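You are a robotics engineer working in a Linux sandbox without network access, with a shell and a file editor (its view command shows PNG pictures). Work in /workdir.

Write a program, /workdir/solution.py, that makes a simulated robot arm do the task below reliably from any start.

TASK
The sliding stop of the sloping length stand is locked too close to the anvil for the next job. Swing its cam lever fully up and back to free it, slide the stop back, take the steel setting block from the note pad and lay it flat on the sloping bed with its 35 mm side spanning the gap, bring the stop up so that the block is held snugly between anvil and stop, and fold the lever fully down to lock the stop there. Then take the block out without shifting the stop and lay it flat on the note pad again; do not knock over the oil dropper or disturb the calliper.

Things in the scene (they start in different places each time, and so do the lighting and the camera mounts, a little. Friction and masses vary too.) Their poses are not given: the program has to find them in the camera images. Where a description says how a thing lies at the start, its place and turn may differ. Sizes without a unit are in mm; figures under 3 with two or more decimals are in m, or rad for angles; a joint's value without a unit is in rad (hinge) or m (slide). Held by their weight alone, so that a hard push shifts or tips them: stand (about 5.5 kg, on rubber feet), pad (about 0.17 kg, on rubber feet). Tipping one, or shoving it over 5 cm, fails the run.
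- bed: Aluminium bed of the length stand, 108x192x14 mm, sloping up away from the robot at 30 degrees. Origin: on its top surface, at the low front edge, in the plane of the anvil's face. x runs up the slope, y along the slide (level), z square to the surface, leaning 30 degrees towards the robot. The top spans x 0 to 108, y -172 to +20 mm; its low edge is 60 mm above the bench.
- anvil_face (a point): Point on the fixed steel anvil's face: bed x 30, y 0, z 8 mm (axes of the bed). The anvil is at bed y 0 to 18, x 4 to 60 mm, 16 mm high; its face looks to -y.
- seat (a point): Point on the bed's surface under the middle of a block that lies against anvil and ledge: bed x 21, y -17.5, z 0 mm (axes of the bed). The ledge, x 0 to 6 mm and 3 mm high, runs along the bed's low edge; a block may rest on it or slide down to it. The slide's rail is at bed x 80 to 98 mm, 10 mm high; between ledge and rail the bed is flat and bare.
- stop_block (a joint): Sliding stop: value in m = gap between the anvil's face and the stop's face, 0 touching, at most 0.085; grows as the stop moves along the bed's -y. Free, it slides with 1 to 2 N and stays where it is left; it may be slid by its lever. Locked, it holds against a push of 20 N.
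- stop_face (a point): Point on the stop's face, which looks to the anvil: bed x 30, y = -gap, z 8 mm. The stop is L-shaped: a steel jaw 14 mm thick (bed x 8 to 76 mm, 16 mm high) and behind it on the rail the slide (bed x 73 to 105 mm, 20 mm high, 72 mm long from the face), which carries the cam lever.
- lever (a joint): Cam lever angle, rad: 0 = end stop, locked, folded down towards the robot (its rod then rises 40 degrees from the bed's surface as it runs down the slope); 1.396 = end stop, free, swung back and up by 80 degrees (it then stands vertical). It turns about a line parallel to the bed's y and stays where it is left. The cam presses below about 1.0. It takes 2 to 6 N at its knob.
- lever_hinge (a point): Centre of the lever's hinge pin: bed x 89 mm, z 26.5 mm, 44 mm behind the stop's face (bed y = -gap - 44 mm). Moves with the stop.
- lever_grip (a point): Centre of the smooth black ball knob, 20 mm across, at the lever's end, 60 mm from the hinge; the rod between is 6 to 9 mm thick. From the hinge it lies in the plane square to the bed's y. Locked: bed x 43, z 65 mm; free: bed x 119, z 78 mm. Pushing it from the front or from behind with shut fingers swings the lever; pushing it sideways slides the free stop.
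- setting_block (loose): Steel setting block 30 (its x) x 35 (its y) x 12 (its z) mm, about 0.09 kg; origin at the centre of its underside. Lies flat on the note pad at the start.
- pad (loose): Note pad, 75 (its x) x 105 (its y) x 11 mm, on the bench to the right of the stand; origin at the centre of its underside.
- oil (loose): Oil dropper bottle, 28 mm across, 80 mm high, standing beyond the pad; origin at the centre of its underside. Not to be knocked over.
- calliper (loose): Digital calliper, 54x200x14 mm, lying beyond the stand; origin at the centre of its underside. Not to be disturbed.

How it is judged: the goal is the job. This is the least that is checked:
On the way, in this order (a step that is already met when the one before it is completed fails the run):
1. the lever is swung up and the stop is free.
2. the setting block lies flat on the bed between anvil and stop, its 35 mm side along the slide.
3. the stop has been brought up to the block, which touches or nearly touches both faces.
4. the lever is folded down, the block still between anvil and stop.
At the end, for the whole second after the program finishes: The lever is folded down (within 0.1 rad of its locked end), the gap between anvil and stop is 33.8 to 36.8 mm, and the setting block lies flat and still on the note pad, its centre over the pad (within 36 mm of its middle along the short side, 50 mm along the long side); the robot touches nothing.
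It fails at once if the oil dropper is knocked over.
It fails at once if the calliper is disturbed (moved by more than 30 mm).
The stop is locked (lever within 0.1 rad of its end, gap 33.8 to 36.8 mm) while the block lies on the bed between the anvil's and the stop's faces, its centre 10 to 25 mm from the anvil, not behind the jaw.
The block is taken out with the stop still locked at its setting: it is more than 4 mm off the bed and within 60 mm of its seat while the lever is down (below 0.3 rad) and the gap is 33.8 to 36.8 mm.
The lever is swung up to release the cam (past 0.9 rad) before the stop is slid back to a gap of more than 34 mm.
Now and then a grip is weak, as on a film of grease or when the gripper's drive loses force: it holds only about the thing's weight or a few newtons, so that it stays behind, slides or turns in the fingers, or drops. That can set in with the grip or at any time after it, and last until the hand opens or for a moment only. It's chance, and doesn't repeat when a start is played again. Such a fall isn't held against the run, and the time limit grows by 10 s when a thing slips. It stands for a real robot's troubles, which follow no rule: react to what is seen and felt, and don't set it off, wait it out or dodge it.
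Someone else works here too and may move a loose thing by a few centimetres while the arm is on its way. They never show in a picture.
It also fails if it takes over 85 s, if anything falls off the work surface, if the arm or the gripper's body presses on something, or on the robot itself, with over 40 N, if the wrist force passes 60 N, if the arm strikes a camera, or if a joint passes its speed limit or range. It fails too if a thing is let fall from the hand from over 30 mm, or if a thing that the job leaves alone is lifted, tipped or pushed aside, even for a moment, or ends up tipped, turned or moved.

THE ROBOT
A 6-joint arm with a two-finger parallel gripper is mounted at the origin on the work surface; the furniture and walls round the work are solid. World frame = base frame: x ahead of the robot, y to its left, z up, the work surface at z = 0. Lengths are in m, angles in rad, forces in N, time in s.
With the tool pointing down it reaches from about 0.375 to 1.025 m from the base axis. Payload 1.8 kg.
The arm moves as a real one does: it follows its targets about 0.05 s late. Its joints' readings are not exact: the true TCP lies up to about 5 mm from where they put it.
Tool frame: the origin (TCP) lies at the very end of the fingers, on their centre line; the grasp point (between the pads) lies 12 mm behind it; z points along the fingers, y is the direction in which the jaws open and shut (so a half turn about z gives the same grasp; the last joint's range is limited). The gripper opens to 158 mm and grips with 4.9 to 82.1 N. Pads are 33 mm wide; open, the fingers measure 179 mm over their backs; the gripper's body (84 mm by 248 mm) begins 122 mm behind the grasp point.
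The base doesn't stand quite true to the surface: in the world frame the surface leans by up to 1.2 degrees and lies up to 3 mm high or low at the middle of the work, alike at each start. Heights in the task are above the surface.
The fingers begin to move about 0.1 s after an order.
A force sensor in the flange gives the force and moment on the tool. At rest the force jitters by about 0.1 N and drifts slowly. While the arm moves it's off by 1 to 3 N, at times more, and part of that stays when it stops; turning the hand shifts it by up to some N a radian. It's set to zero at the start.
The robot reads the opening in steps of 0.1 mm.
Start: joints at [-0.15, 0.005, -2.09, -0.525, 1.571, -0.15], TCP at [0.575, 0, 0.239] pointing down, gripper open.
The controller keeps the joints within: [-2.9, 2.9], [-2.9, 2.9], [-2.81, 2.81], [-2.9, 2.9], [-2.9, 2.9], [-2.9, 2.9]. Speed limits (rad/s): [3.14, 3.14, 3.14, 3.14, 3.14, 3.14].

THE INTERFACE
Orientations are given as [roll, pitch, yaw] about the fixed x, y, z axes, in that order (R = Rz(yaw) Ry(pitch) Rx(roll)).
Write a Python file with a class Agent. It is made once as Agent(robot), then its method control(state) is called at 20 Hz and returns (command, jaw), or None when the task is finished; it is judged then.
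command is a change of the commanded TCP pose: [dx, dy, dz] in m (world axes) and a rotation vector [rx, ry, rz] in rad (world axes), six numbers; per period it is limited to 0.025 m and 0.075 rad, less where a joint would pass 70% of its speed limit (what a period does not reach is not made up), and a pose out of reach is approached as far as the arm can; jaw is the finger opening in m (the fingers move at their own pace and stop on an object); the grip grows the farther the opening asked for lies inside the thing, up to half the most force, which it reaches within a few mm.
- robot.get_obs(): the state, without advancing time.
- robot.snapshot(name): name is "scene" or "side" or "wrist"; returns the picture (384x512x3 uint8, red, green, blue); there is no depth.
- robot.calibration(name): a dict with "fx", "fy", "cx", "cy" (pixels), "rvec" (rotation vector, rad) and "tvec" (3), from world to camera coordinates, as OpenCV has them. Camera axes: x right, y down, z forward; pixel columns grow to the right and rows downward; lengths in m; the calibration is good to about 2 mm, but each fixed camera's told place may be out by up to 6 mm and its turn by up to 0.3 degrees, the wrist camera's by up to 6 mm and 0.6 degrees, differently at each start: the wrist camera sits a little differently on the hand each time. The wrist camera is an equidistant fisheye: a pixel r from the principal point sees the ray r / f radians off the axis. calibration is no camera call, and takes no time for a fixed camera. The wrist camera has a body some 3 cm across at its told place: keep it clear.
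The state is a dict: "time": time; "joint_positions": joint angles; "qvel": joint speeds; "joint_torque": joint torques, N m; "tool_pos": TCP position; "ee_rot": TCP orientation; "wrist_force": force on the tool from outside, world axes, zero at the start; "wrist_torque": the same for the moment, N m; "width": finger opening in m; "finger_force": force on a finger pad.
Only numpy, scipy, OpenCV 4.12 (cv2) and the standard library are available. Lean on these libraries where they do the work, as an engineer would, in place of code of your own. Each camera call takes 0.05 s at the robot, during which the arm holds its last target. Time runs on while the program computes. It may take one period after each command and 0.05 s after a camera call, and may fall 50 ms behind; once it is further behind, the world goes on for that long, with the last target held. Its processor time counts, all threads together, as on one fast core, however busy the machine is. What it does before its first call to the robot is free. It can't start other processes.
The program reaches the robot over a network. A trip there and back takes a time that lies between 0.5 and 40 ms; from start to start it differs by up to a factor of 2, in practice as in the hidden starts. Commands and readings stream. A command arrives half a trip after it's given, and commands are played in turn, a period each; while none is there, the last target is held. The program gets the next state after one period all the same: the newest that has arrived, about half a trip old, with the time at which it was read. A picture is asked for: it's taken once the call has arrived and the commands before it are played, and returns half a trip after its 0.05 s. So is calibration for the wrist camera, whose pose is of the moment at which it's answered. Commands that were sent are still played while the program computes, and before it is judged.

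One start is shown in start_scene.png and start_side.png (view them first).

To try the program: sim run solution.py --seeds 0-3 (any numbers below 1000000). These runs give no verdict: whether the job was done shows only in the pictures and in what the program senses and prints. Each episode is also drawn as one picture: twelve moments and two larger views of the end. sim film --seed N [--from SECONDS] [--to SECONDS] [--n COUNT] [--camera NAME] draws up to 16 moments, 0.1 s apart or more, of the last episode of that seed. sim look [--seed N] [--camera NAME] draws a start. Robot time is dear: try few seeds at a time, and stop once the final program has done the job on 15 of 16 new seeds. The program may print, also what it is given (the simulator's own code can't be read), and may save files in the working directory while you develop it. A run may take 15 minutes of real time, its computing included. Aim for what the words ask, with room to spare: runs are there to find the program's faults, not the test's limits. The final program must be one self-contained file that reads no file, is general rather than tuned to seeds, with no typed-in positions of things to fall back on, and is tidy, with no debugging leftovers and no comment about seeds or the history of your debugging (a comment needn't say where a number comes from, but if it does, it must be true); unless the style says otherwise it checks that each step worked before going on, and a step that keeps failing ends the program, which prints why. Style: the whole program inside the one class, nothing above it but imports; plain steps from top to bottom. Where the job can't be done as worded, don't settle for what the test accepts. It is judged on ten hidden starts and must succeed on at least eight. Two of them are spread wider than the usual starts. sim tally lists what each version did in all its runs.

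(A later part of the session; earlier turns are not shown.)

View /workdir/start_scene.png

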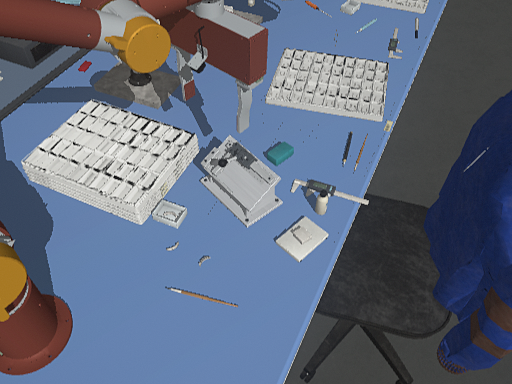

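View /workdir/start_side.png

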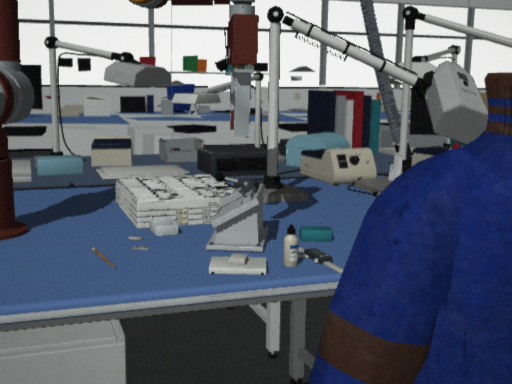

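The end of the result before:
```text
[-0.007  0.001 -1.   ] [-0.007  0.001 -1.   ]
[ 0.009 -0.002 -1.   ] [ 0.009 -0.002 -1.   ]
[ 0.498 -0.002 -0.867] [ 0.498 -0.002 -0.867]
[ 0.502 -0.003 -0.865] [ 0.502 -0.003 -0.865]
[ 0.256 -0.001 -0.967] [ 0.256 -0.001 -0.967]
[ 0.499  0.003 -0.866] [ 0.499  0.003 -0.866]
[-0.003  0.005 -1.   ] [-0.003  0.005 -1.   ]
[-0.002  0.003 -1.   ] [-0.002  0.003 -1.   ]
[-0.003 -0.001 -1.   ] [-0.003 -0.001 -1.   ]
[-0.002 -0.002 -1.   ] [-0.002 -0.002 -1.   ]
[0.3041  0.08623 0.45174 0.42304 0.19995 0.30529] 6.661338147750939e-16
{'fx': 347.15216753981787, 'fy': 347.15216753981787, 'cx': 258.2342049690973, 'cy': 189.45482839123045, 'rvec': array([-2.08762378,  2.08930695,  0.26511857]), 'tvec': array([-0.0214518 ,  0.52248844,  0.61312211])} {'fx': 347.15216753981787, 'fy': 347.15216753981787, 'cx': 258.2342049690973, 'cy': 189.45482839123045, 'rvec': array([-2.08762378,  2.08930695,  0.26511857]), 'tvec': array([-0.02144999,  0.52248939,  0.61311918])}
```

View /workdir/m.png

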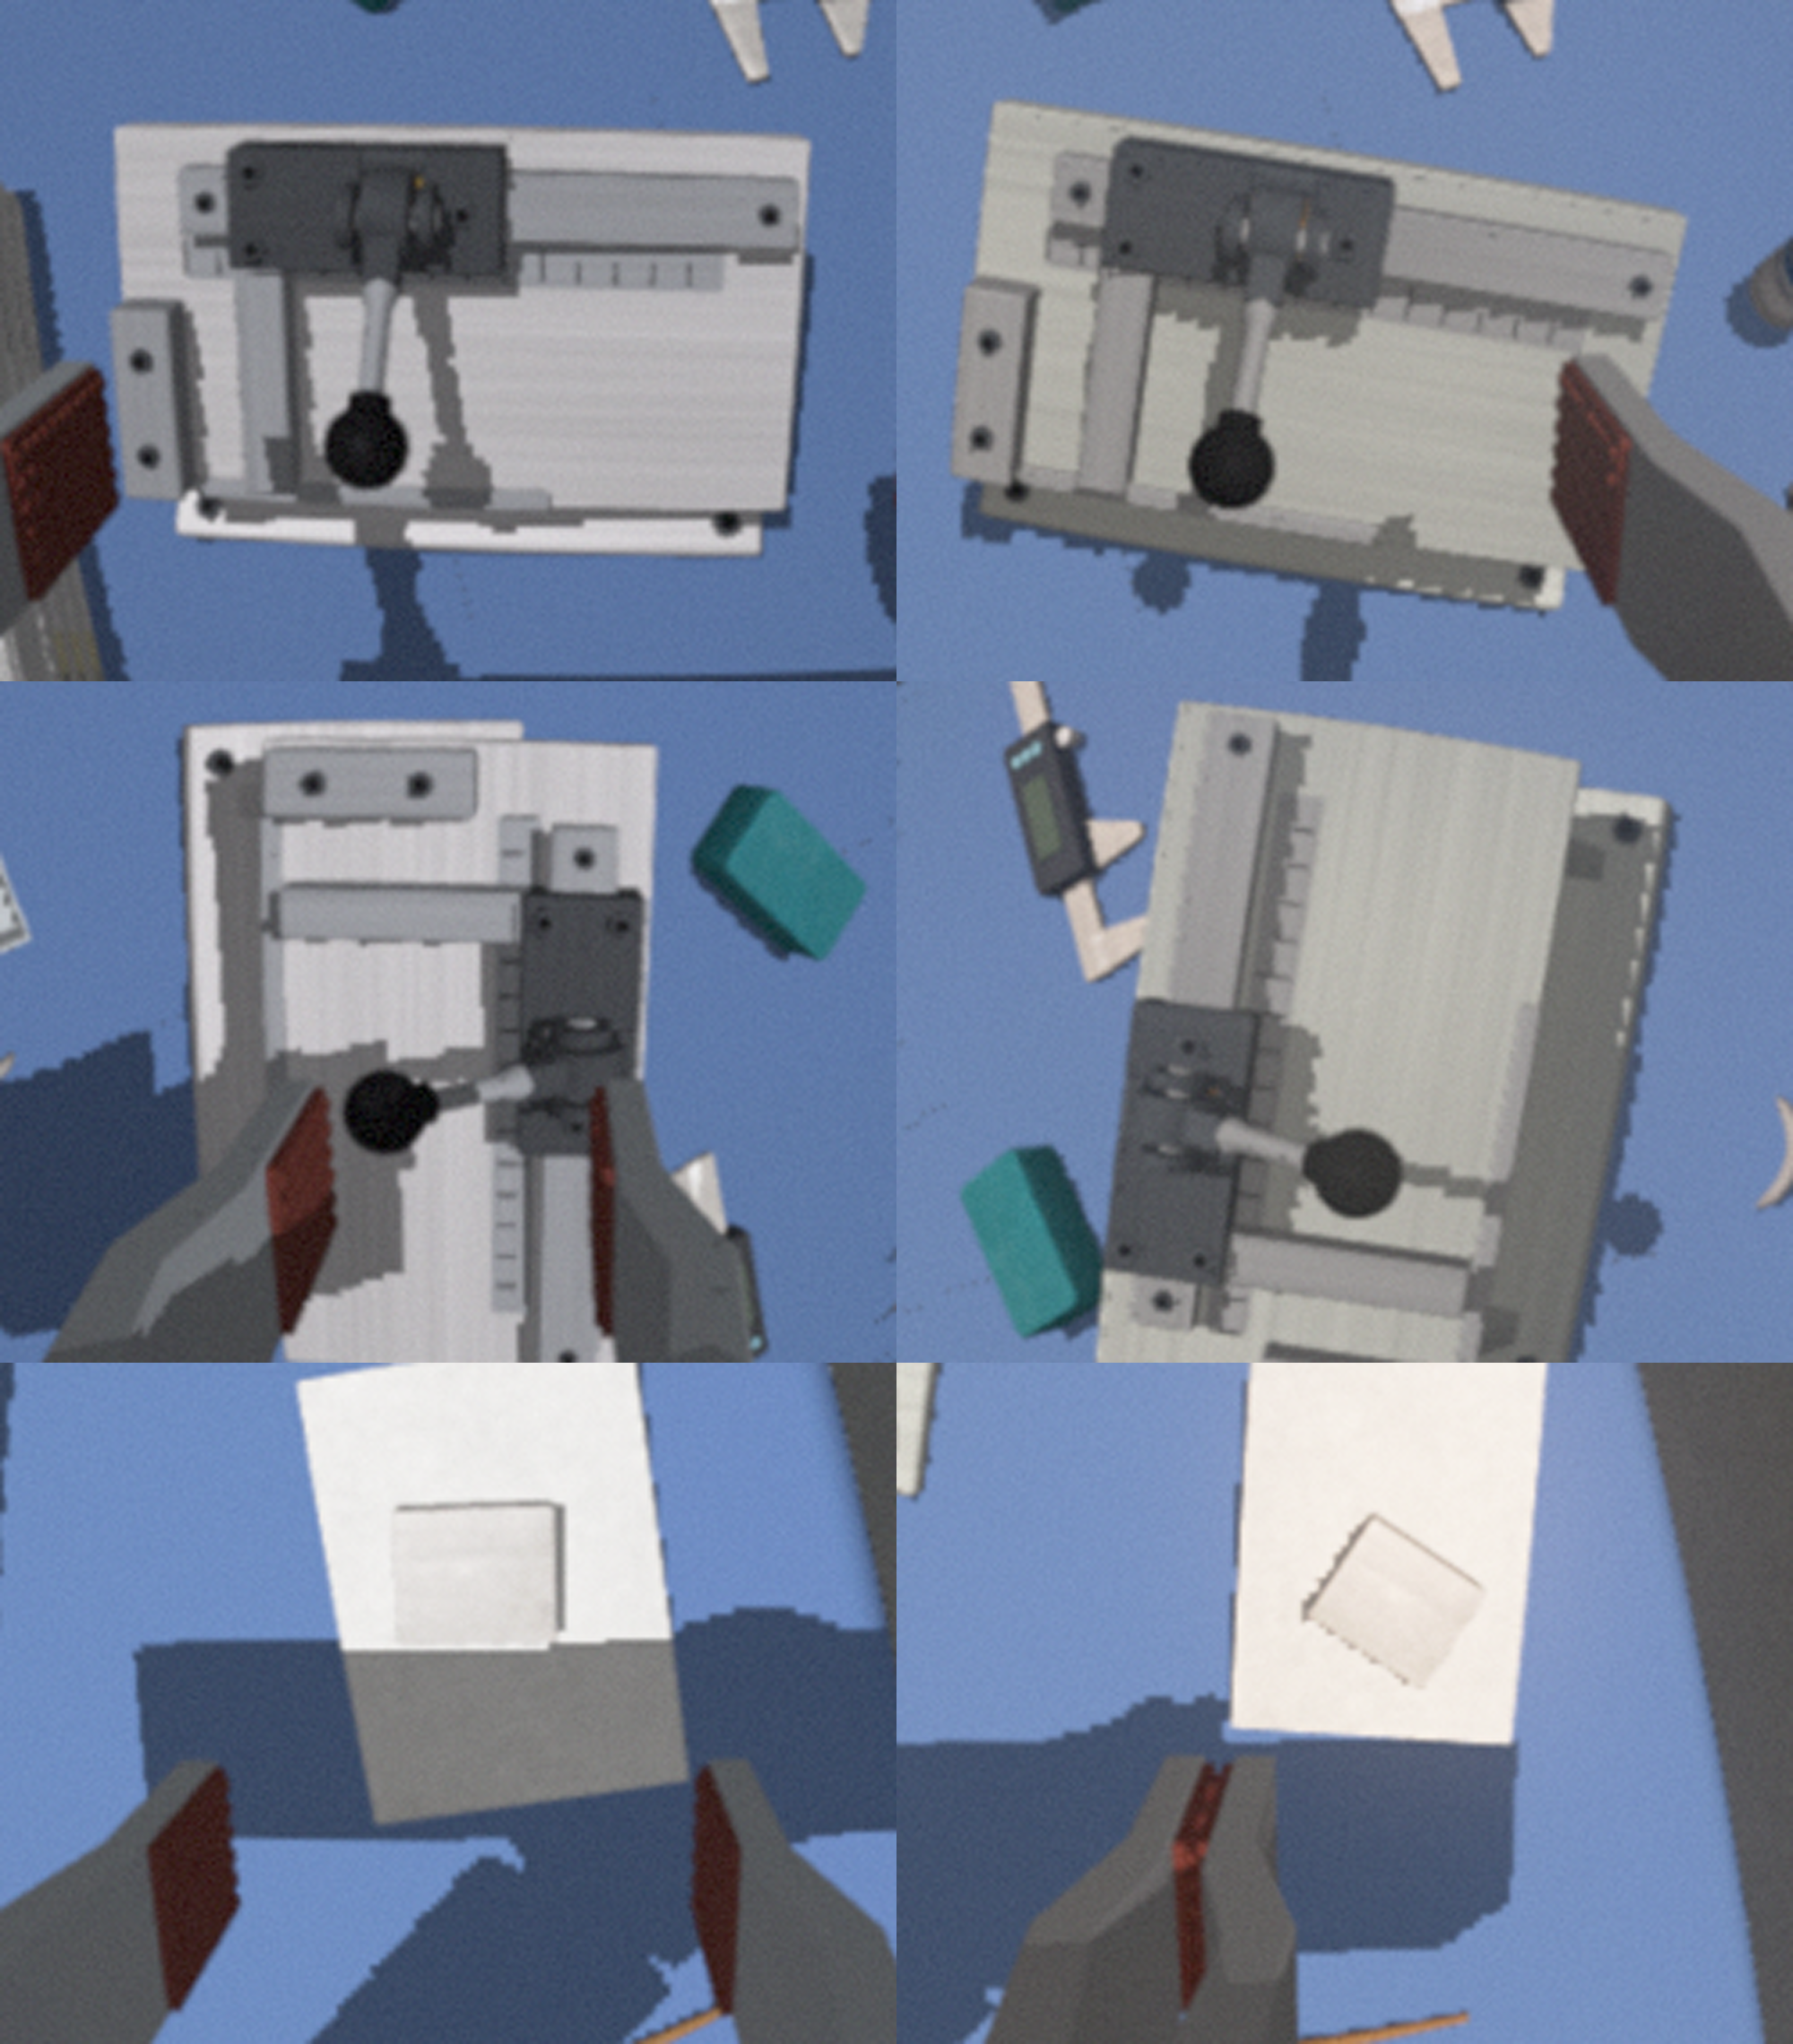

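```bash
cd /workdir; mkdir -p st; time for s in $(seq 0 35); do f=$(sim look --seed $s --camera wrist | awk '{print $2}'); mv $f st/w$s.png; done; python3 -c "
import cv2,numpy as np
im=[cv2.putText(cv2.imread(f'st/w{i}.png')[80:340,170:].copy(),str(i),(5,20),0,.7,(0,255,255),2) for i in range(36)]
cv2.imwrite('m.png',np.vstack([np.hstack(im[i:i+6]) for i in range(0,36,6)]))"; sim tally
```

View /workdir/m.png

```text
version 1, probe0.py: 1 runs, on seeds 0; peak wrist force 0 N, highest fall 0 mm, largest shift of a thing to be left alone 0 mm
version 2, probe1.py: 2 runs, on seeds 0-1; peak wrist force 4 N, highest fall 0 mm, largest shift of a thing to be left alone 0 mm
The program as it stands hasn't run.

real	1m24.503s
user	0m1.324s
sys	0m0.314s
```

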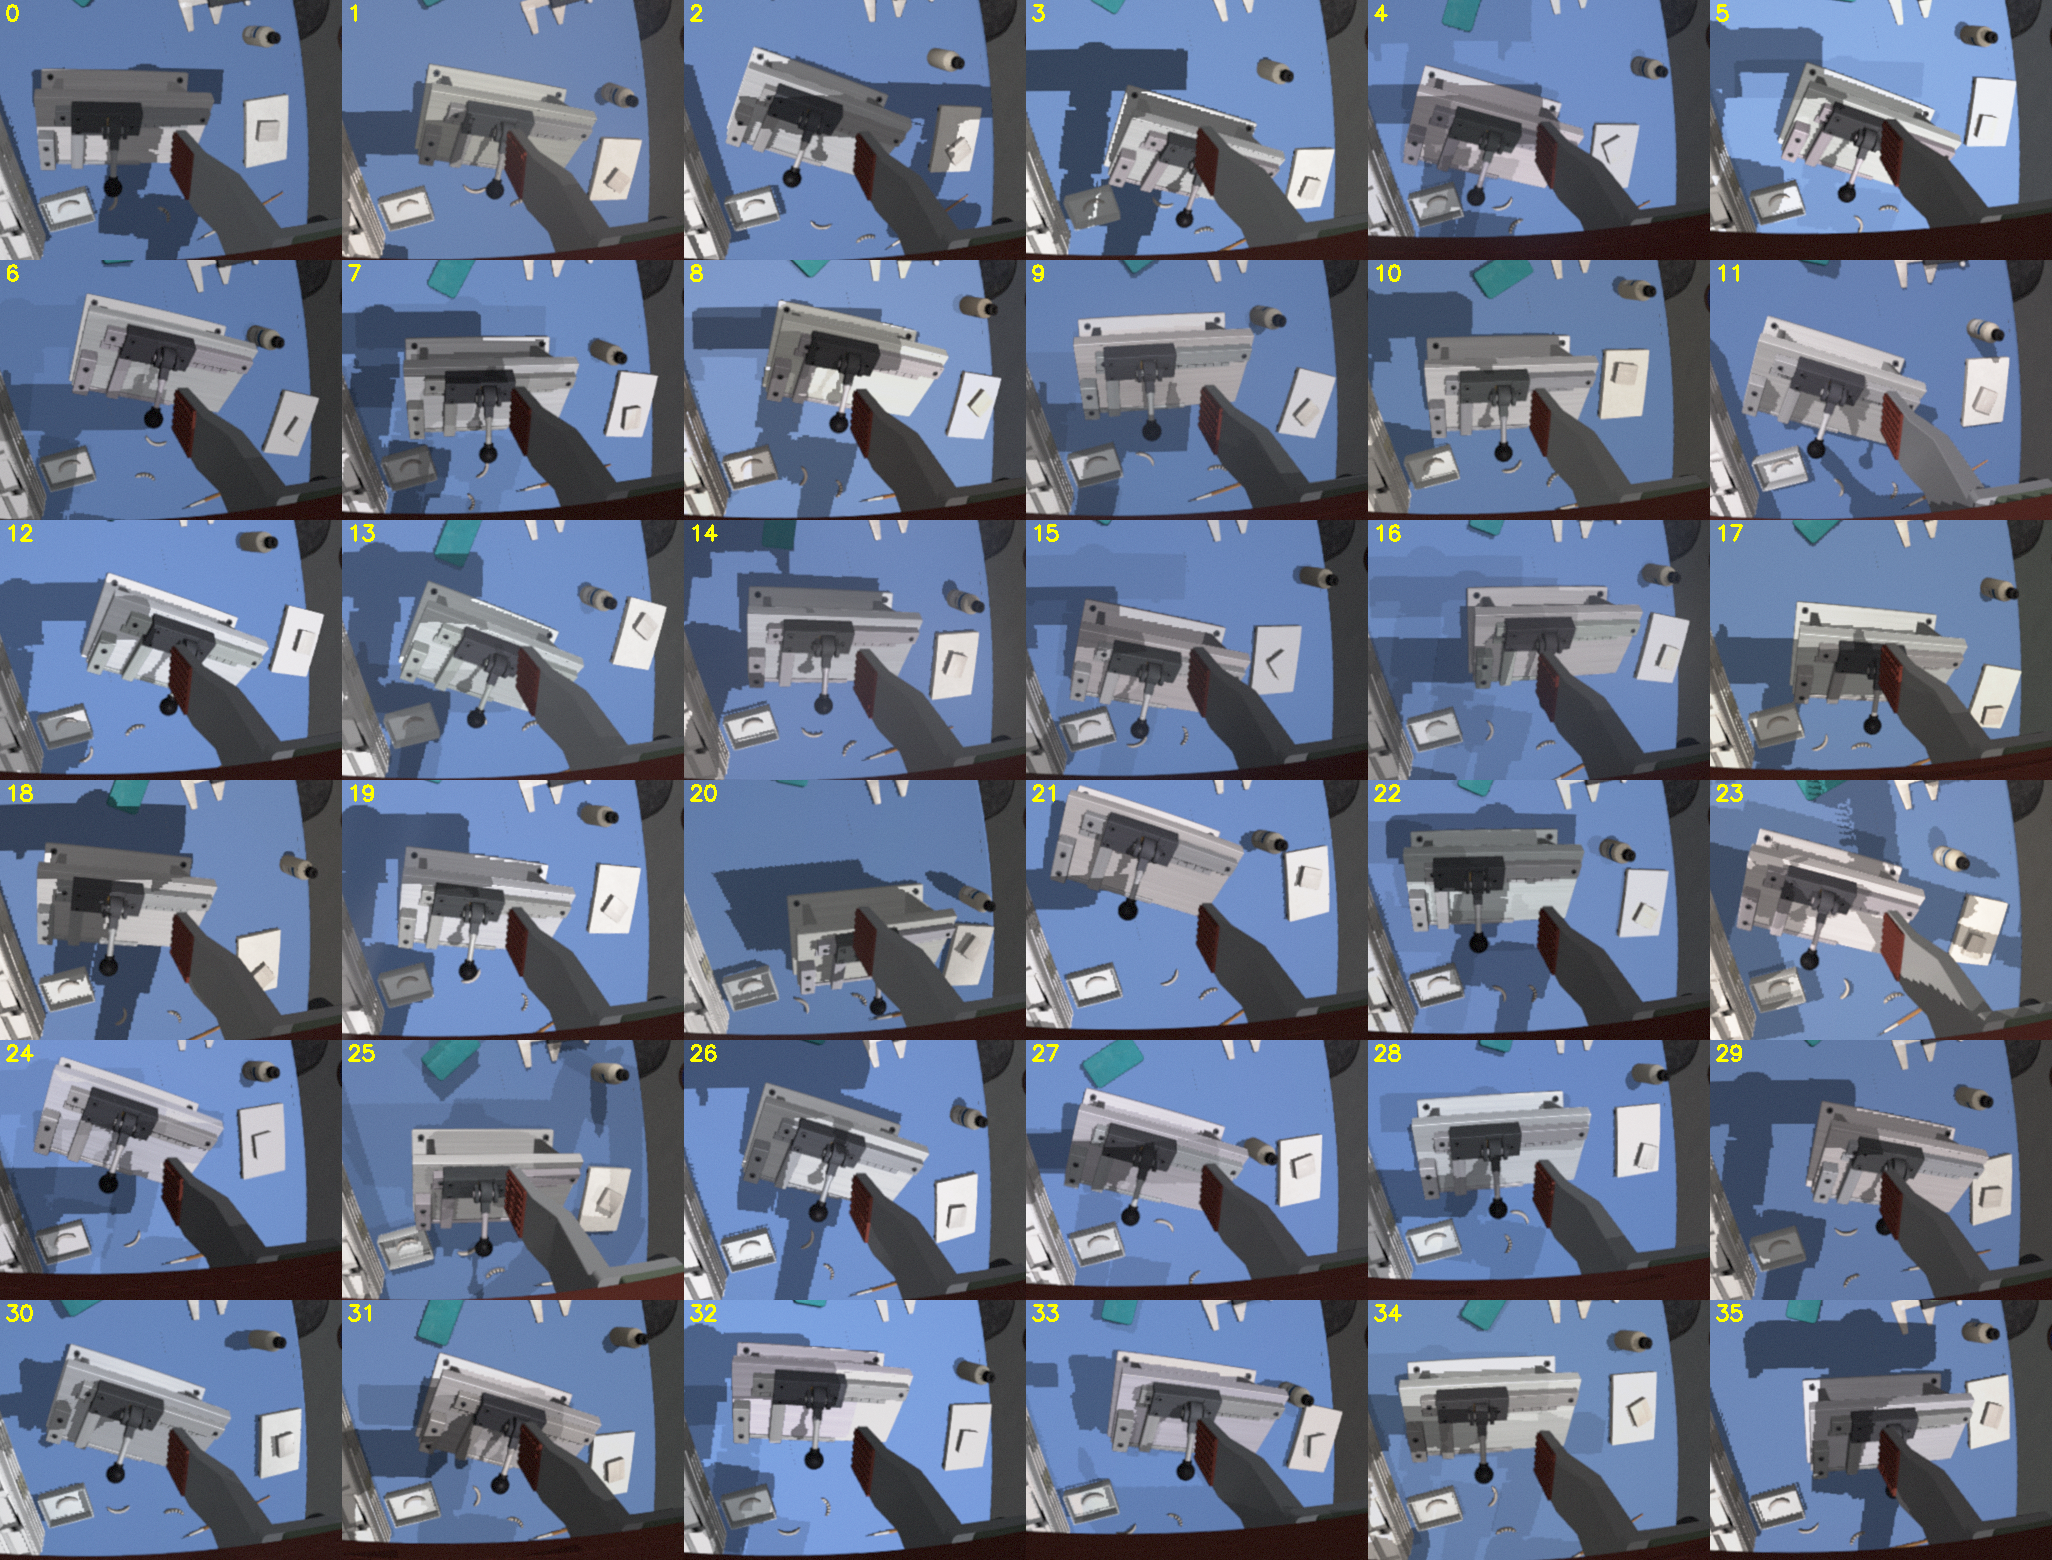

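```bash
cd /workdir; cat > lib.py <<'E'
import pickle,numpy as np,cv2
from scipy.spatial.transform import Rotation as Ro
from scipy.optimize import least_squares
from scipy.ndimage import map_coordinates
np.set_printoptions(suppress=True,precision=2,linewidth=170)
F=347.15216753981787;C=np.array([258.2342049690973,189.45482839123045])
def T(v):
    M=np.eye(4);M[:3,:3]=Ro.from_rotvec(v[3:6]).as_matrix();M[:3,3]=v[:3];return M
def V(M): return np.r_[M[:3,3],Ro.from_matrix(M[:3,:3]).as_rotvec()]
def Vd(M): return np.r_[M[:3,3],Ro.from_matrix(M[:3,:3]).as_rotvec(degrees=True)]
inv=np.linalg.inv
def ap(M,P): return np.asarray(P,float)@M[:3,:3].T+M[:3,3]
def proj(P):
    r=np.hypot(P[...,0],P[...,1])+1e-9
    return C+F*P[...,:2]*(np.arctan2(r,P[...,2])/r)[...,None]
def ray(u):
    d=(np.asarray(u)-C)/F;t=np.linalg.norm(d,axis=-1,keepdims=True)
    return np.concatenate([d/t*np.sin(t),np.cos(t)],-1)
def tool(st):
    M=np.eye(4);M[:3,:3]=Ro.from_euler('xyz',st['ee_rot']).as_matrix();M[:3,3]=st['tool_pos']*1e3;return M
def cam(c): return inv(T(np.r_[c['tvec']*1e3,c['rvec']]))
LL=[pickle.load(open(f'd/p1_{i}.pkl','rb')) for i in (0,1)]
X0=inv(tool(LL[0][1][3]))@cam(LL[0][1][2])
def spots(im):
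    g=np.log(im.astype(np.float32).mean(2)+10)
    r=cv2.GaussianBlur(cv2.morphologyEx(cv2.GaussianBlur(g,(0,0),.7),cv2.MORPH_BLACKHAT,cv2.getStructuringElement(2,(11,11))),(0,0),1.3)
    ys,xs=np.nonzero((r==cv2.dilate(r,np.ones((5,5))))&(r>.35))
    o=[]
    for x,y in zip(xs,ys):
        if 0<x<511 and 0<y<383:
            f=lambda a,b,c:(a-c)/(2*(a-2*b+c))
            o.append([x+f(*r[y,x-1:x+2]),y+f(*r[y-1:y+2,x])])
    return np.array(o)
def rect(im,M,z,xr,yr,s=.2):
    X,Y=np.meshgrid(np.arange(xr[1],xr[0],-s),np.arange(yr[1],yr[0],-s),indexing='ij')
    u=proj(ap(M,np.stack([X,Y,X*0+z],-1))).astype(np.float32)
    return cv2.remap(im,u[...,0],u[...,1],cv2.INTER_CUBIC)
E
cat > ba.py <<'E'
from lib import *
L=LL[0]
z=lambda u,o:(np.array(u)+.5)/3.586-.5+o
u=z([(114,127),(810,140),(786,510),(114,308),(165,308),(178,497)],[90,110])
P=np.array([(108,20,0),(108,-172,0),(0,-172,0),(60,18,16),(60,0,16),(4,0,16)])
Cm=cam(L[2][2])
r=least_squares(lambda v:(proj(ap(inv(Cm)@T(v),P))-u).ravel(),[500,0,60,0,-.52,0]);B=T(r.x);print(Vd(B),r.fun)
def back(M,u,zz):
    d=ray(u)@M[:3,:3].T;return M[:3,3]+d*(zz-M[2,3])/d[2]
S=[back(inv(B)@Cm,z(q,[90,110]),h) for q,h in [((141,360),16),((149,457),16),((205,203),10),((769,215),10)]]
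S+=[ap(inv(B),back(Cm,z(q,[90,110]),12)) for q in [(208,506),(727,521)]]
S+=[ap(inv(B),back(cam(L[0][2]),q,12)) for q in [(220,156),(349,159)]]
S=np.array(S);print(S)
u=z([(989-896.5,342),(981-896.5,438),(1080-896.5,192),(1640-896.5,287),(1531-896.5,576)],[150,110])
r=least_squares(lambda v:(proj(ap(inv(cam(LL[1][2][2]))@T(v),S[[0,1,2,3,5]]))-u).ravel(),[500,0,60,0,-.52,0]);B1=T(r.x);print(Vd(B1))
views=[(k,i) for k in (0,1) for i in range(6)]
M={(k,i):inv(cam(LL[k][i][2]))@(B,B1)[k] for k,i in views}
E=[((108,y,0),(1,0,0)) for y in range(-165,16,10)]+[((x,-172,0),(0,-1,0)) for x in range(8,105,8)]+[((x,20,0),(0,1,0)) for x in range(76,105,6)]
EP=np.array([e[0] for e in E],float);EN=np.array([e[1] for e in E],float)
x=np.r_[S.ravel(),V(B),V(B1),np.zeros(12+6*12)]
def get(x,k,i):
    j=views.index((k,i))
    return inv(tool(LL[k][i][3])@T(x[48+6*j:54+6*j])@X0@T(x[36+6*k:42+6*k]))@T(x[24+6*k:30+6*k])
for it,(rad,use) in enumerate([(6,(1,2,4)),(6,(0,1,2,4)),(14,range(6)),(5,range(6)),(2,range(6)),(1.5,range(6))]):
    obs=[]
    for k,i in views:
        if i not in use: continue
        im=LL[k][i][1];m=get(x,k,i);sp=spots(im);u=proj(ap(m,x[:24].reshape(8,3)))
        d=np.linalg.norm(u[:,None]-sp,axis=2);ok=d.min(1)<rad
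        f=im.astype(float);bl=f[...,2]-f[...,0]
        cp=inv(m)[:3,3];e=[]
        for j in range(len(E)):
            if (cp-EP[j])@EN[j]>0 or it<3: continue
            a=proj(ap(m,EP[j]));t=proj(ap(m,EP[j]+np.cross([0,0,1],EN[j])))-a;n=np.array([-t[1],t[0]]);n/=np.linalg.norm(n);n*=np.sign(n@(proj(ap(m,EP[j]+EN[j]))-a))
            s=np.arange(-4,4.01,.25);p=map_coordinates(bl,(a+s[:,None]*n).T[::-1],order=1)
            lo,hi=p[:5].mean(),p[-5:].mean()
            if hi-lo>30 and lo<15: e.append((j,a+n*(4.125-((p-lo)/(hi-lo)).sum()*.25),n))
        obs.append((k,i,ok,sp[d.argmin(1)][ok],e))
    def res(x,show=False):
        o=[];S=x[:24].reshape(8,3)
        for k,i,ok,u,e in obs:
            m=get(x,k,i);o.append((proj(ap(m,S[ok]))-u).ravel()/.2)
            if show: print(k,i,np.nonzero(ok)[0],o[-1]*.2)
            if e:
                o.append(((proj(ap(m,EP[[q[0] for q in e]]))-[q[1] for q in e])*[q[2] for q in e]).sum(1)/.4)
                if show: print('   e',len(e),o[-1].std()*.4)
        o.append(x[36:48]/np.tile([4,4,4,.006,.006,.006],2));o.append(x[48:]/np.tile([.4,.4,.4,.002,.002,.002],12))
        return np.concatenate(o)
    x=least_squares(lambda x:np.r_[res(x),(x[:24]-S.ravel())/(3 if it>2 else .3)],x,loss='soft_l1',x_scale='jac',max_nfev=40).x
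res(x,1)
S=x[:24].reshape(8,3);print(S);print(Ro.from_euler('y',-30,degrees=True).apply(S)+[0,0,60])
for k in (0,1):
    Bk=T(x[24+6*k:30+6*k]);print('bed',Vd(Bk),'up',np.degrees(Bk[:3,:3]@[.5,0,.866]),'X',Vd(T(x[36+6*k:42+6*k])))
for j in range(12): print(Vd(T(x[48+6*j:54+6*j])))
pickle.dump((x,{v:get(x,*v) for v in views}),open('d/ba.pkl','wb'))
E
python3 ba.py
```

```text
[491.79  16.02  64.43  -0.22 -29.68  -1.73] [ 0.14 -0.31 -0.12 -0.45 -0.6   0.62 -1.62 -0.42  0.82  0.18  1.39  0.38]
[[  44.99    9.18   16.  ]
 [  16.14    9.33   16.  ]
 [  88.19  -10.18   10.  ]
 [  88.63 -160.8    10.  ]
 [ -26.25   14.53  -45.46]
 [ -23.97 -160.69  -45.96]
 [  57.34   15.12  -93.1 ]
 [  59.23 -157.77  -93.4 ]]
[497.1  -26.79  61.63  -2.88 -28.9   -9.94]
0 0 [0 1 2 3 6 7] [-0.07  0.14  0.07  0.1   0.   -0.05  0.03  0.08 -0.02 -0.15  0.06 -0.12]
   e 17 0.7726640408671996
0 1 [0 1 2 3 6 7] [-0.02 -0.07  0.06 -0.07  0.1   0.04  0.01 -0.03 -0.06  0.13  0.05  0.02]
   e 17 0.1675994978640689
0 2 [0 1 2 3 4 5] [ 0.07  0.07  0.1   0.01  0.04  0.01  0.29 -0.11 -0.01 -0.    0.04  0.14]
   e 18 0.5098707496064567
0 3 [0 1 2 3 4] [ 0.1  -0.12 -0.08 -0.09  0.09  0.    0.    0.17  0.08  0.2 ]
   e 23 0.6049350404377694
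0 4 [0 1 2 3] [-0.01 -0.03  0.03  0.01 -0.11  0.05 -0.09 -0.03]
   e 18 0.08075015967044581
0 5 [0 2 3 4 5] [ 0.02  0.05 -0.02 -0.01  0.05 -0.04  0.28 -0.   -0.   -0.12]
   e 31 0.5135656514382957
1 0 [0 1 6 7] [ 0.05  0.09  0.02 -0.01  0.03 -0.18 -0.03  0.06]
   e 12 1.014483917737296
1 1 [0 1 2 3 6 7] [ 0.1  -0.04 -0.01  0.07  0.01 -0.2  -0.08 -0.04 -0.04  0.12 -0.11  0.01]
   e 15 0.13081580620606717
1 2 [0 1 2 3 4 5] [ 0.06  0.06  0.02  0.02 -0.09  0.14 -0.11  0.06 -0.06 -0.26 -0.09 -0.15]
   e 13 0.24874621040051254
1 3 [0 1 2 3 4 6] [ 0.03 -0.02 -0.03 -0.13  0.05  0.06  0.01  0.07 -0.03 -0.06 -0.05  0.08]
   e 19 0.5339004768030033
1 4 [0 1 2 3] [ 0.   -0.07 -0.01 -0.02 -0.11  0.12 -0.13 -0.06]
   e 18 0.5271437099215301
1 5 [0 1 2 3 4 5] [ 0.06 -0.   -0.57  0.01 -0.03 -0.12  0.02  0.05  0.02  0.04 -0.01  0.05]
   e 36 0.5169182763338994
[[  45.86    9.35   17.  ]
 [  17.75    9.45   17.02]
 [  88.88   -9.73   10.72]
 [  88.74 -159.75   11.47]
 [ -22.58   11.24  -40.23]
 [ -22.66 -160.88  -40.26]
 [  61.68   11.14  -90.34]
 [  61.33 -161.19  -89.8 ]]
[[  31.21    9.35   97.65]
 [   6.86    9.45   83.62]
 [  71.61   -9.73  113.73]
 [  71.11 -159.75  114.3 ]
 [   0.56   11.24   13.87]
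 [   0.51 -160.88   13.8 ]
 [  98.59   11.14   12.6 ]
 [  98.02 -161.19   12.9 ]]
bed [493.67  16.9   65.9    1.   -30.14  -1.1 ] up [-0.15 -1.24 57.28] X [-4.03 -3.14  0.01  0.1   0.51 -0.33]
bed [497.77 -30.62  65.09  -1.23 -29.92  -9.06] up [-0.07 -1.14 57.28] X [ 2.22 -1.92 -1.2   0.18  0.26 -0.49]
[ 0.06  0.28 -0.07 -0.03  0.08 -0.04]
[-0.05  0.28  0.02 -0.06 -0.04 -0.04]
[-0.44 -1.06  0.64  0.1  -0.05  0.08]
[ 0.23  0.15  0.06 -0.01 -0.02  0.02]
[-0.08 -0.09 -0.16 -0.01 -0.   -0.05]
[ 0.23 -0.19 -0.25  0.    0.05 -0.01]
[ 0.03  0.22  0.01 -0.03  0.02  0.  ]
[ 0.06  0.42  0.11 -0.02 -0.09 -0.01]
[-0.45 -0.79  0.09  0.1   0.1   0.02]
[ 0.19  0.19 -0.09 -0.01 -0.02 -0.02]
[-0.07 -0.09  0.03 -0.02 -0.01 -0.02]
[ 0.14 -0.22 -0.17 -0.    0.02 -0.01]
```

```bash
cd /workdir; cat >> ba.py <<'E'
def full(y):
    h,a,b,zb=y[:4]
    base=Ro.from_euler('y',30,degrees=True).apply([[a,10,zb-60],[a,-162,zb-60],[b,10,zb-60],[b,-162,zb-60]])
    return np.r_[46,9,16+h,18,9,16+h,89,-10,10+h,89,-160,10+h,base.ravel(),y[4:]]
r=least_squares(lambda y:res(full(y)),np.r_[.5,0,98,13,x[24:]],loss='soft_l1',x_scale='jac',max_nfev=60);print('----',r.x[:4],r.cost);x=full(r.x);res(x,1)
print(x[:24].reshape(8,3))
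for k in (0,1):
    Bk=T(x[24+6*k:30+6*k]);print('bed',Vd(Bk),'up',np.degrees(Bk[:3,:3]@[.5,0,.866]),'X',Vd(T(x[36+6*k:42+6*k])))
for j in range(12): print(Vd(T(x[48+6*j:54+6*j])))
pickle.dump((x,{v:get(x,*v) for v in views}),open('d/ba.pkl','wb'))
E
python3 ba.py | sed -n '/----/,$p'
cat > fg.py <<'E'
from lib import *
x,_=pickle.load(open('d/ba.pkl','rb'))
rows=[]
for k in (0,1):
    row=[]
    for i in (1,8):
        n,im,c,st=LL[k][i];M=inv(X0@T(x[36+6*k:42+6*k]));w=st['width']*500
        for s in (-1,1):
            P=np.array([[16.5,s*w,0],[-16.5,s*w,0],[-16.5,s*w,-36],[16.5,s*w,-36]])
            u=proj(ap(M,P));o=(u.mean(0)-[30,50]).astype(int)
            z=cv2.resize(im[o[1]:o[1]+100,o[0]:o[0]+60,::-1],None,fx=8,fy=8,interpolation=cv2.INTER_CUBIC);z=cv2.convertScaleAbs(z,alpha=1.6)
            cv2.polylines(z,[((u-o+.5)*8).astype(np.int32)],True,(0,255,0),1);row.append(z)
    rows.append(np.hstack(row))
cv2.imwrite('m.png',np.vstack(rows))
E
python3 fg.py
```

View /workdir/m.png

```text
---- [ 0.86  1.25 98.91 13.42] 164.93513855950118
0 0 [0 1 2 3 6 7] [-0.1   0.15 -0.03  0.14  0.18  0.05  0.01 -0.1   0.37 -0.06  0.3  -0.09]
   e 17 0.8169357992806232
0 1 [0 1 2 3 6 7] [-0.05 -0.05 -0.02 -0.02  0.23  0.11  0.22 -0.23  0.22  0.22  0.38 -0.  ]
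   e 17 0.2423804548713355
0 2 [0 1 2 3 4 5] [ 0.08  0.01  0.05 -0.05  0.14 -0.01  0.4   0.    0.37 -0.02  0.38  0.24]
   e 18 0.645390451090357
0 3 [0 1 2 3 4] [ 0.18 -0.15 -0.   -0.07  0.21  0.04 -0.05  0.06  0.05  0.72]
   e 23 0.6301697625069139
0 4 [0 1 2 3] [ 0.04 -0.05  0.05  0.03  0.06  0.07  0.03 -0.06]
   e 18 0.13201479914444186
0 5 [0 2 3 4 5] [-0.15  0.04 -0.21 -0.01  0.1  -0.28  0.19 -0.64 -0.04 -0.85]
   e 31 0.5485961488233202
1 0 [0 1 6 7] [ 0.05  0.16 -0.03  0.12  0.36 -0.03  0.14 -0.03]
   e 12 1.005036991413517
1 1 [0 1 2 3 6 7] [ 0.06 -0.01 -0.14  0.15  0.19 -0.14  0.05 -0.26  0.17  0.25  0.06  0.05]
   e 15 0.15537514674185102
1 2 [0 1 2 3 4 5] [ 0.06  0.   -0.05 -0.    0.07  0.08 -0.02  0.19  0.15 -0.22  0.08 -0.02]
   e 13 0.252988619331997
1 3 [0 1 2 3 4 6] [ 0.09 -0.1  -0.03 -0.16  0.21  0.06 -0.   -0.09 -0.19  0.25  0.06  0.38]
   e 19 0.5156663260316001
1 4 [0 1 2 3] [ 0.04 -0.07 -0.03  0.04  0.11  0.12 -0.06 -0.09]
   e 18 0.5179490828796717
1 5 [0 1 2 3 4 5] [-0.1   0.03 -0.73  0.01 -0.26 -0.1   0.11 -0.14  0.04 -0.41 -0.02 -0.51]
   e 36 0.5333356494112306
[[  46.      9.     16.86]
 [  18.      9.     16.86]
 [  89.    -10.     10.86]
 [  89.   -160.     10.86]
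 [ -22.21   10.    -40.97]
 [ -22.21 -162.    -40.97]
 [  62.37   10.    -89.8 ]
 [  62.37 -162.    -89.8 ]]
bed [493.29  17.34  66.68   1.21 -29.91  -1.31] up [ 0.07 -1.49 57.28] X [-4.27 -2.8   0.17  0.13  0.55 -0.25]
bed [497.51 -29.97  65.53  -0.89 -29.73  -9.21] up [ 0.09 -1.51 57.27] X [ 1.78 -1.41 -0.26  0.26  0.32 -0.48]
[ 0.02  0.22 -0.02 -0.06  0.04 -0.18]
[-0.05  0.16 -0.08 -0.07 -0.05 -0.1 ]
[-0.33 -1.25  0.29  0.01 -0.03  0.06]
[ 0.13  0.17  0.37  0.01 -0.02  0.1 ]
[-0.04 -0.07 -0.18  0.04  0.02 -0.07]
[ 0.28 -0.08 -0.3   0.02  0.05  0.09]
[-0.15  0.24  0.13 -0.02  0.01 -0.09]
[ 0.19  0.21 -0.01 -0.05 -0.09 -0.11]
[-0.27 -1.1  -0.12  0.    0.06 -0.  ]
[ 0.07  0.18  0.22 -0.   -0.03  0.11]
[ 0.01 -0.07  0.03  0.04  0.01 -0.05]
[ 0.13 -0.09 -0.26  0.01  0.05  0.14]
```

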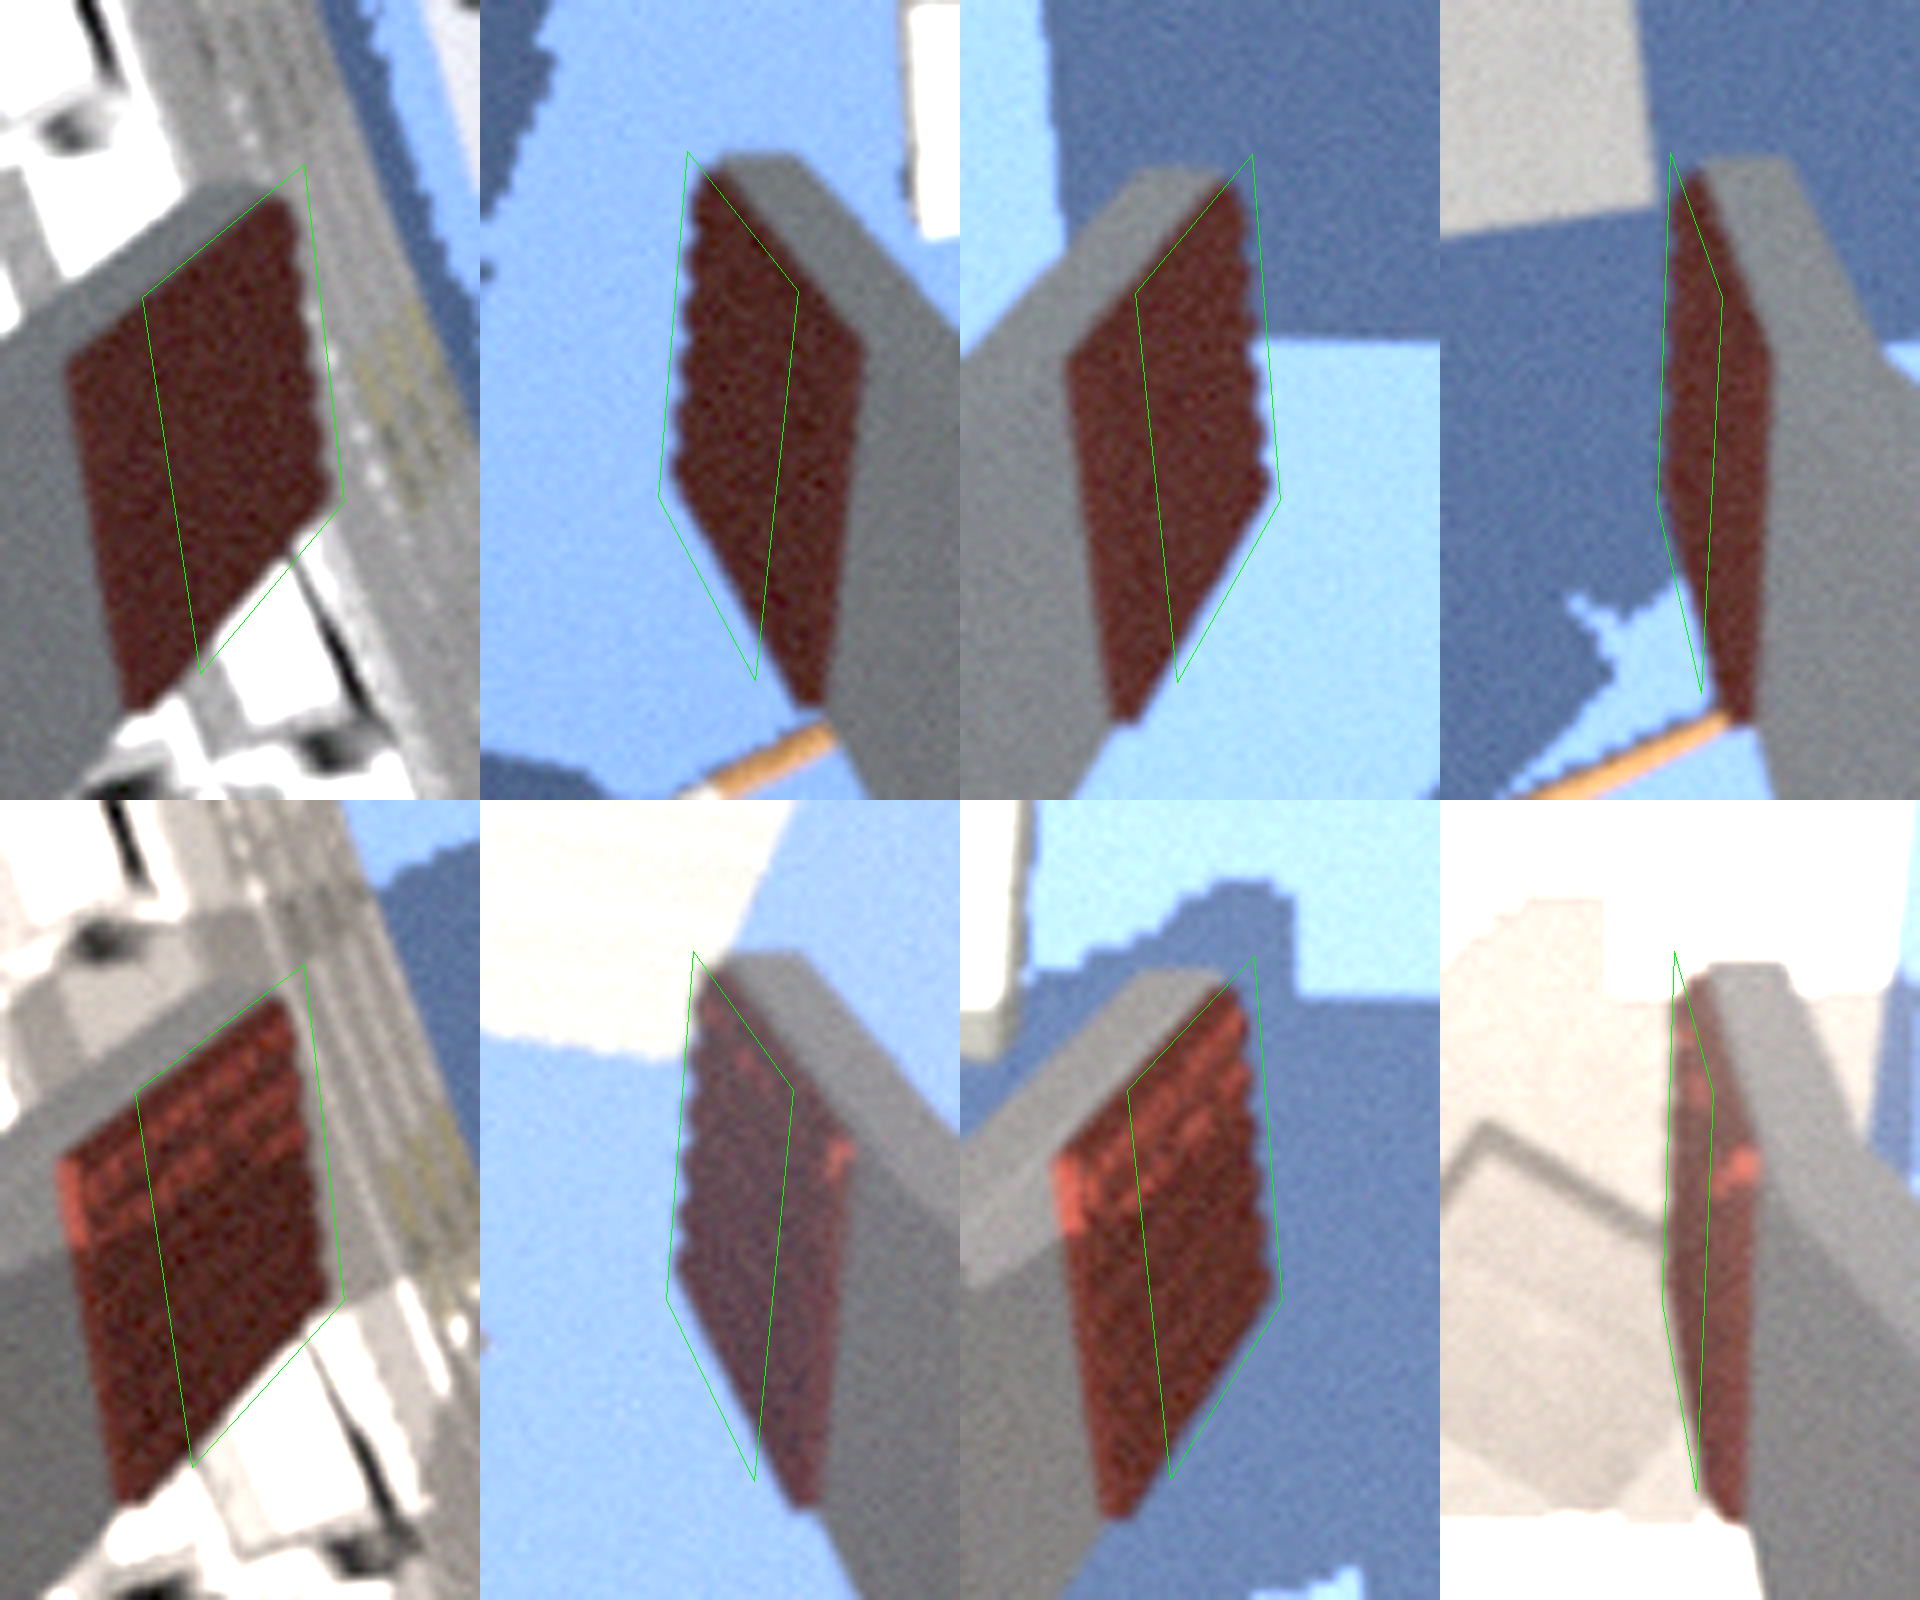

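```bash
cd /workdir; cat > fg2.py <<'E'
from lib import *
import itertools
xb,_=pickle.load(open('d/ba.pkl','rb'))
data=[(k,l[1],l[3]['width']*500) for k in (0,1) for l in LL[k] if l[3]['width']>.08]+[(k,cv2.imread(f'st/w{k}.png')[...,::-1],78.945) for k in range(2,36)]
def outline(g,w):
    x0,x1,a,b,z0,z1=g;P=[];Q=[]
    for s in (-1,1):
        c=np.array([[x1,w+b,z0],[x1,w+b,z1],[x0,w+b,z1],[x0,w+a,z1],[x0,w+a,z0],[x1,w+a,z0]])*[1,s,1]
        for i,j in ((0,1),(1,2),(3,4),(4,5)):
            t=np.linspace(.15,.85,14)[:,None];P.append(c[i]+t*(c[j]-c[i]));Q.append(P[-1]+.01*s*(c[j]-c[i]))
    return np.vstack(P),np.vstack(Q)
g=np.array([-16,16,0,2.5,-1,-46]);X=np.zeros((36,6));sig=np.array([3,3,3,.005,.005,.005])
for k,im,w in data:
    f=cv2.GaussianBlur(im,(0,0),1).astype(float);m=(f[...,0]>1.3*f[...,1]+2).astype(np.uint8)
    n,lab,stt,cen=cv2.connectedComponentsWithStats(m);cen=cen[1:][stt[1:,4]>300]
    P=np.array([[0,-w-1,-25],[0,w+1,-25]]);u=proj(ap(inv(X0),P));c=cen[np.linalg.norm(u[:,None]-cen,axis=2).argmin(1)]
    X[k]=least_squares(lambda v:np.r_[(proj(ap(inv(X0@T(v)),P))-c).ravel()/.5,v/sig],np.zeros(6)).x
for it in range(4):
    obs=[]
    for k,im,w in data:
        P,Q=outline(g,w);M=inv(X0@T(X[k]));u=proj(ap(M,P));t=proj(ap(M,Q))-u;n=np.c_[t[:,1],-t[:,0]];n/=np.linalg.norm(n,axis=1)[:,None]
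        assert ((u[:56]-u[:56].mean(0))*n[:56]).sum()>0
        s=np.arange(-3,3.01,.1);G=cv2.GaussianBlur(im[...,1].astype(np.float32),(0,0),.7)
        q=(u[:,None]+s[None,:,None]*n[:,None]);p=map_coordinates(G,[q[...,1],q[...,0]],order=3)
        d=p[:,10:]-p[:,:-10];obs.append((k,w,u+n*s[5:-5][d.argmax(1)][:,None],n))
    def res(x):
        g=x[:6];X=x[6:].reshape(36,6)
        o=[((proj(ap(inv(X0@T(X[k])),outline(g,w)[0]))-u)*n).sum(1)/.3 for k,w,u,n in obs]
        o=np.concatenate(o);o=np.sign(o)*np.sqrt(np.log1p(o*o))*.4
        return np.r_[o,(X/sig).ravel()]
    x=least_squares(res,np.r_[g,X.ravel()],x_scale='jac',max_nfev=12).x;g=x[:6];X=x[6:].reshape(36,6);print(g)
print([round(float(np.median(np.abs(((proj(ap(inv(X0@T(X[k])),outline(g,w)[0]))-u)*n).sum(1)))),2) for k,w,u,n in obs])
Y=X*[1,1,1,57.3,57.3,57.3];print(Y,Y.mean(0),Y.std(0))
E
time python3 fg2.py
```

```text
[-15.84  16.55   0.42   2.64  -2.32 -45.87]
[-15.01  15.21   0.33   2.53  -2.96 -46.13]
[-14.85  14.76   0.26   2.67  -3.08 -45.8 ]
[-14.8   14.78   0.24   2.67  -2.97 -45.67]
[0.11, 0.11, 0.19, 0.11, 0.12, 0.1, 0.11, 0.2, 0.2, 0.18, 0.18, 0.11, 0.12, 0.18, 0.2, 0.19, 0.11, 0.21, 0.11, 0.12, 0.14, 0.11, 0.15, 1.42, 1.08, 0.13, 0.11, 0.1, 0.11, 0.11, 0.11, 0.16, 0.19, 0.23, 0.11, 0.12, 0.12, 0.17, 0.17, 0.11, 0.2, 0.18, 0.11, 0.16]
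[[-3.27 -2.52  0.25  0.08  0.38  0.27]
 [ 3.19 -1.32 -0.42  0.1   0.12  0.25]
 [-1.32 -2.82 -2.59  0.05 -0.14 -0.22]
 [-1.22  0.47  2.    0.02  0.21  0.11]
 [-0.6   2.73 -4.55 -0.09  0.02  0.33]
 [-2.06  5.16 -1.73 -0.17  0.   -0.16]
 [-2.42 -0.35  3.63  0.08  0.07  0.21]
 [ 0.96 -0.04  0.57  0.02 -0.03  0.29]
 [ 1.16 -0.7   0.14  0.05 -0.05 -0.25]
 [-2.61  1.04  0.93 -0.04 -0.12  0.06]
 [ 2.95 -1.57 -4.28  0.02  0.16  0.2 ]
 [-2.19 -2.98 -4.03  0.06 -0.23 -0.18]
 [-0.36  1.54  3.79 -0.04  0.15 -0.07]
 [-3.59  0.4   1.96 -0.05 -0.12 -0.11]
 [-0.84 -2.15  1.33  0.   -0.07  0.15]
 [-5.94 -3.05  1.53  0.15 -0.18 -0.01]
 [ 7.55 -3.27  4.2   0.17  0.35 -0.04]
 [ 0.03  3.38  3.6  -0.04  0.02 -0.24]
 [-1.52 -3.06  2.46  0.09  0.01 -0.18]
 [ 2.03 -0.13 -0.86 -0.05  0.11 -0.3 ]
 [-0.8   0.22  1.83  0.08  0.06  0.14]
 [-0.75  2.2   1.18 -0.05 -0.15  0.05]
 [-1.38 -0.4  -3.03 -0.03 -0.03  0.24]
 [-1.37 -1.74  3.6   0.08 -0.05 -0.26]
 [ 3.69  5.53 -1.09 -0.18  0.15  0.29]
 [ 3.13 -1.07 -0.39  0.02  0.13  0.19]
 [ 0.62 -3.54 -0.34  0.14  0.13 -0.14]
 [-3.68  1.73 -2.6  -0.07 -0.26  0.05]
 [ 1.73  4.01 -1.96 -0.2  -0.02 -0.01]
 [-0.88 -2.66  1.33  0.1   0.01  0.39]
 [-0.69 -1.15 -3.62 -0.02  0.15  0.2 ]
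 [-4.54  3.41  0.91 -0.09 -0.28 -0.35]
 [ 0.14  0.86  2.2  -0.02  0.11 -0.29]
 [-0.76  6.    0.31 -0.18  0.08 -0.31]
 [ 1.59 -2.47 -1.1   0.06 -0.08  0.07]
 [-1.59 -1.67 -5.16 -0.    0.09  0.31]] [-0.43  0.    0.    0.    0.02  0.02] [2.56 2.63 2.53 0.09 0.15 0.22]

real	1m13.126s
user	1m50.002s
sys	0m0.376s
```

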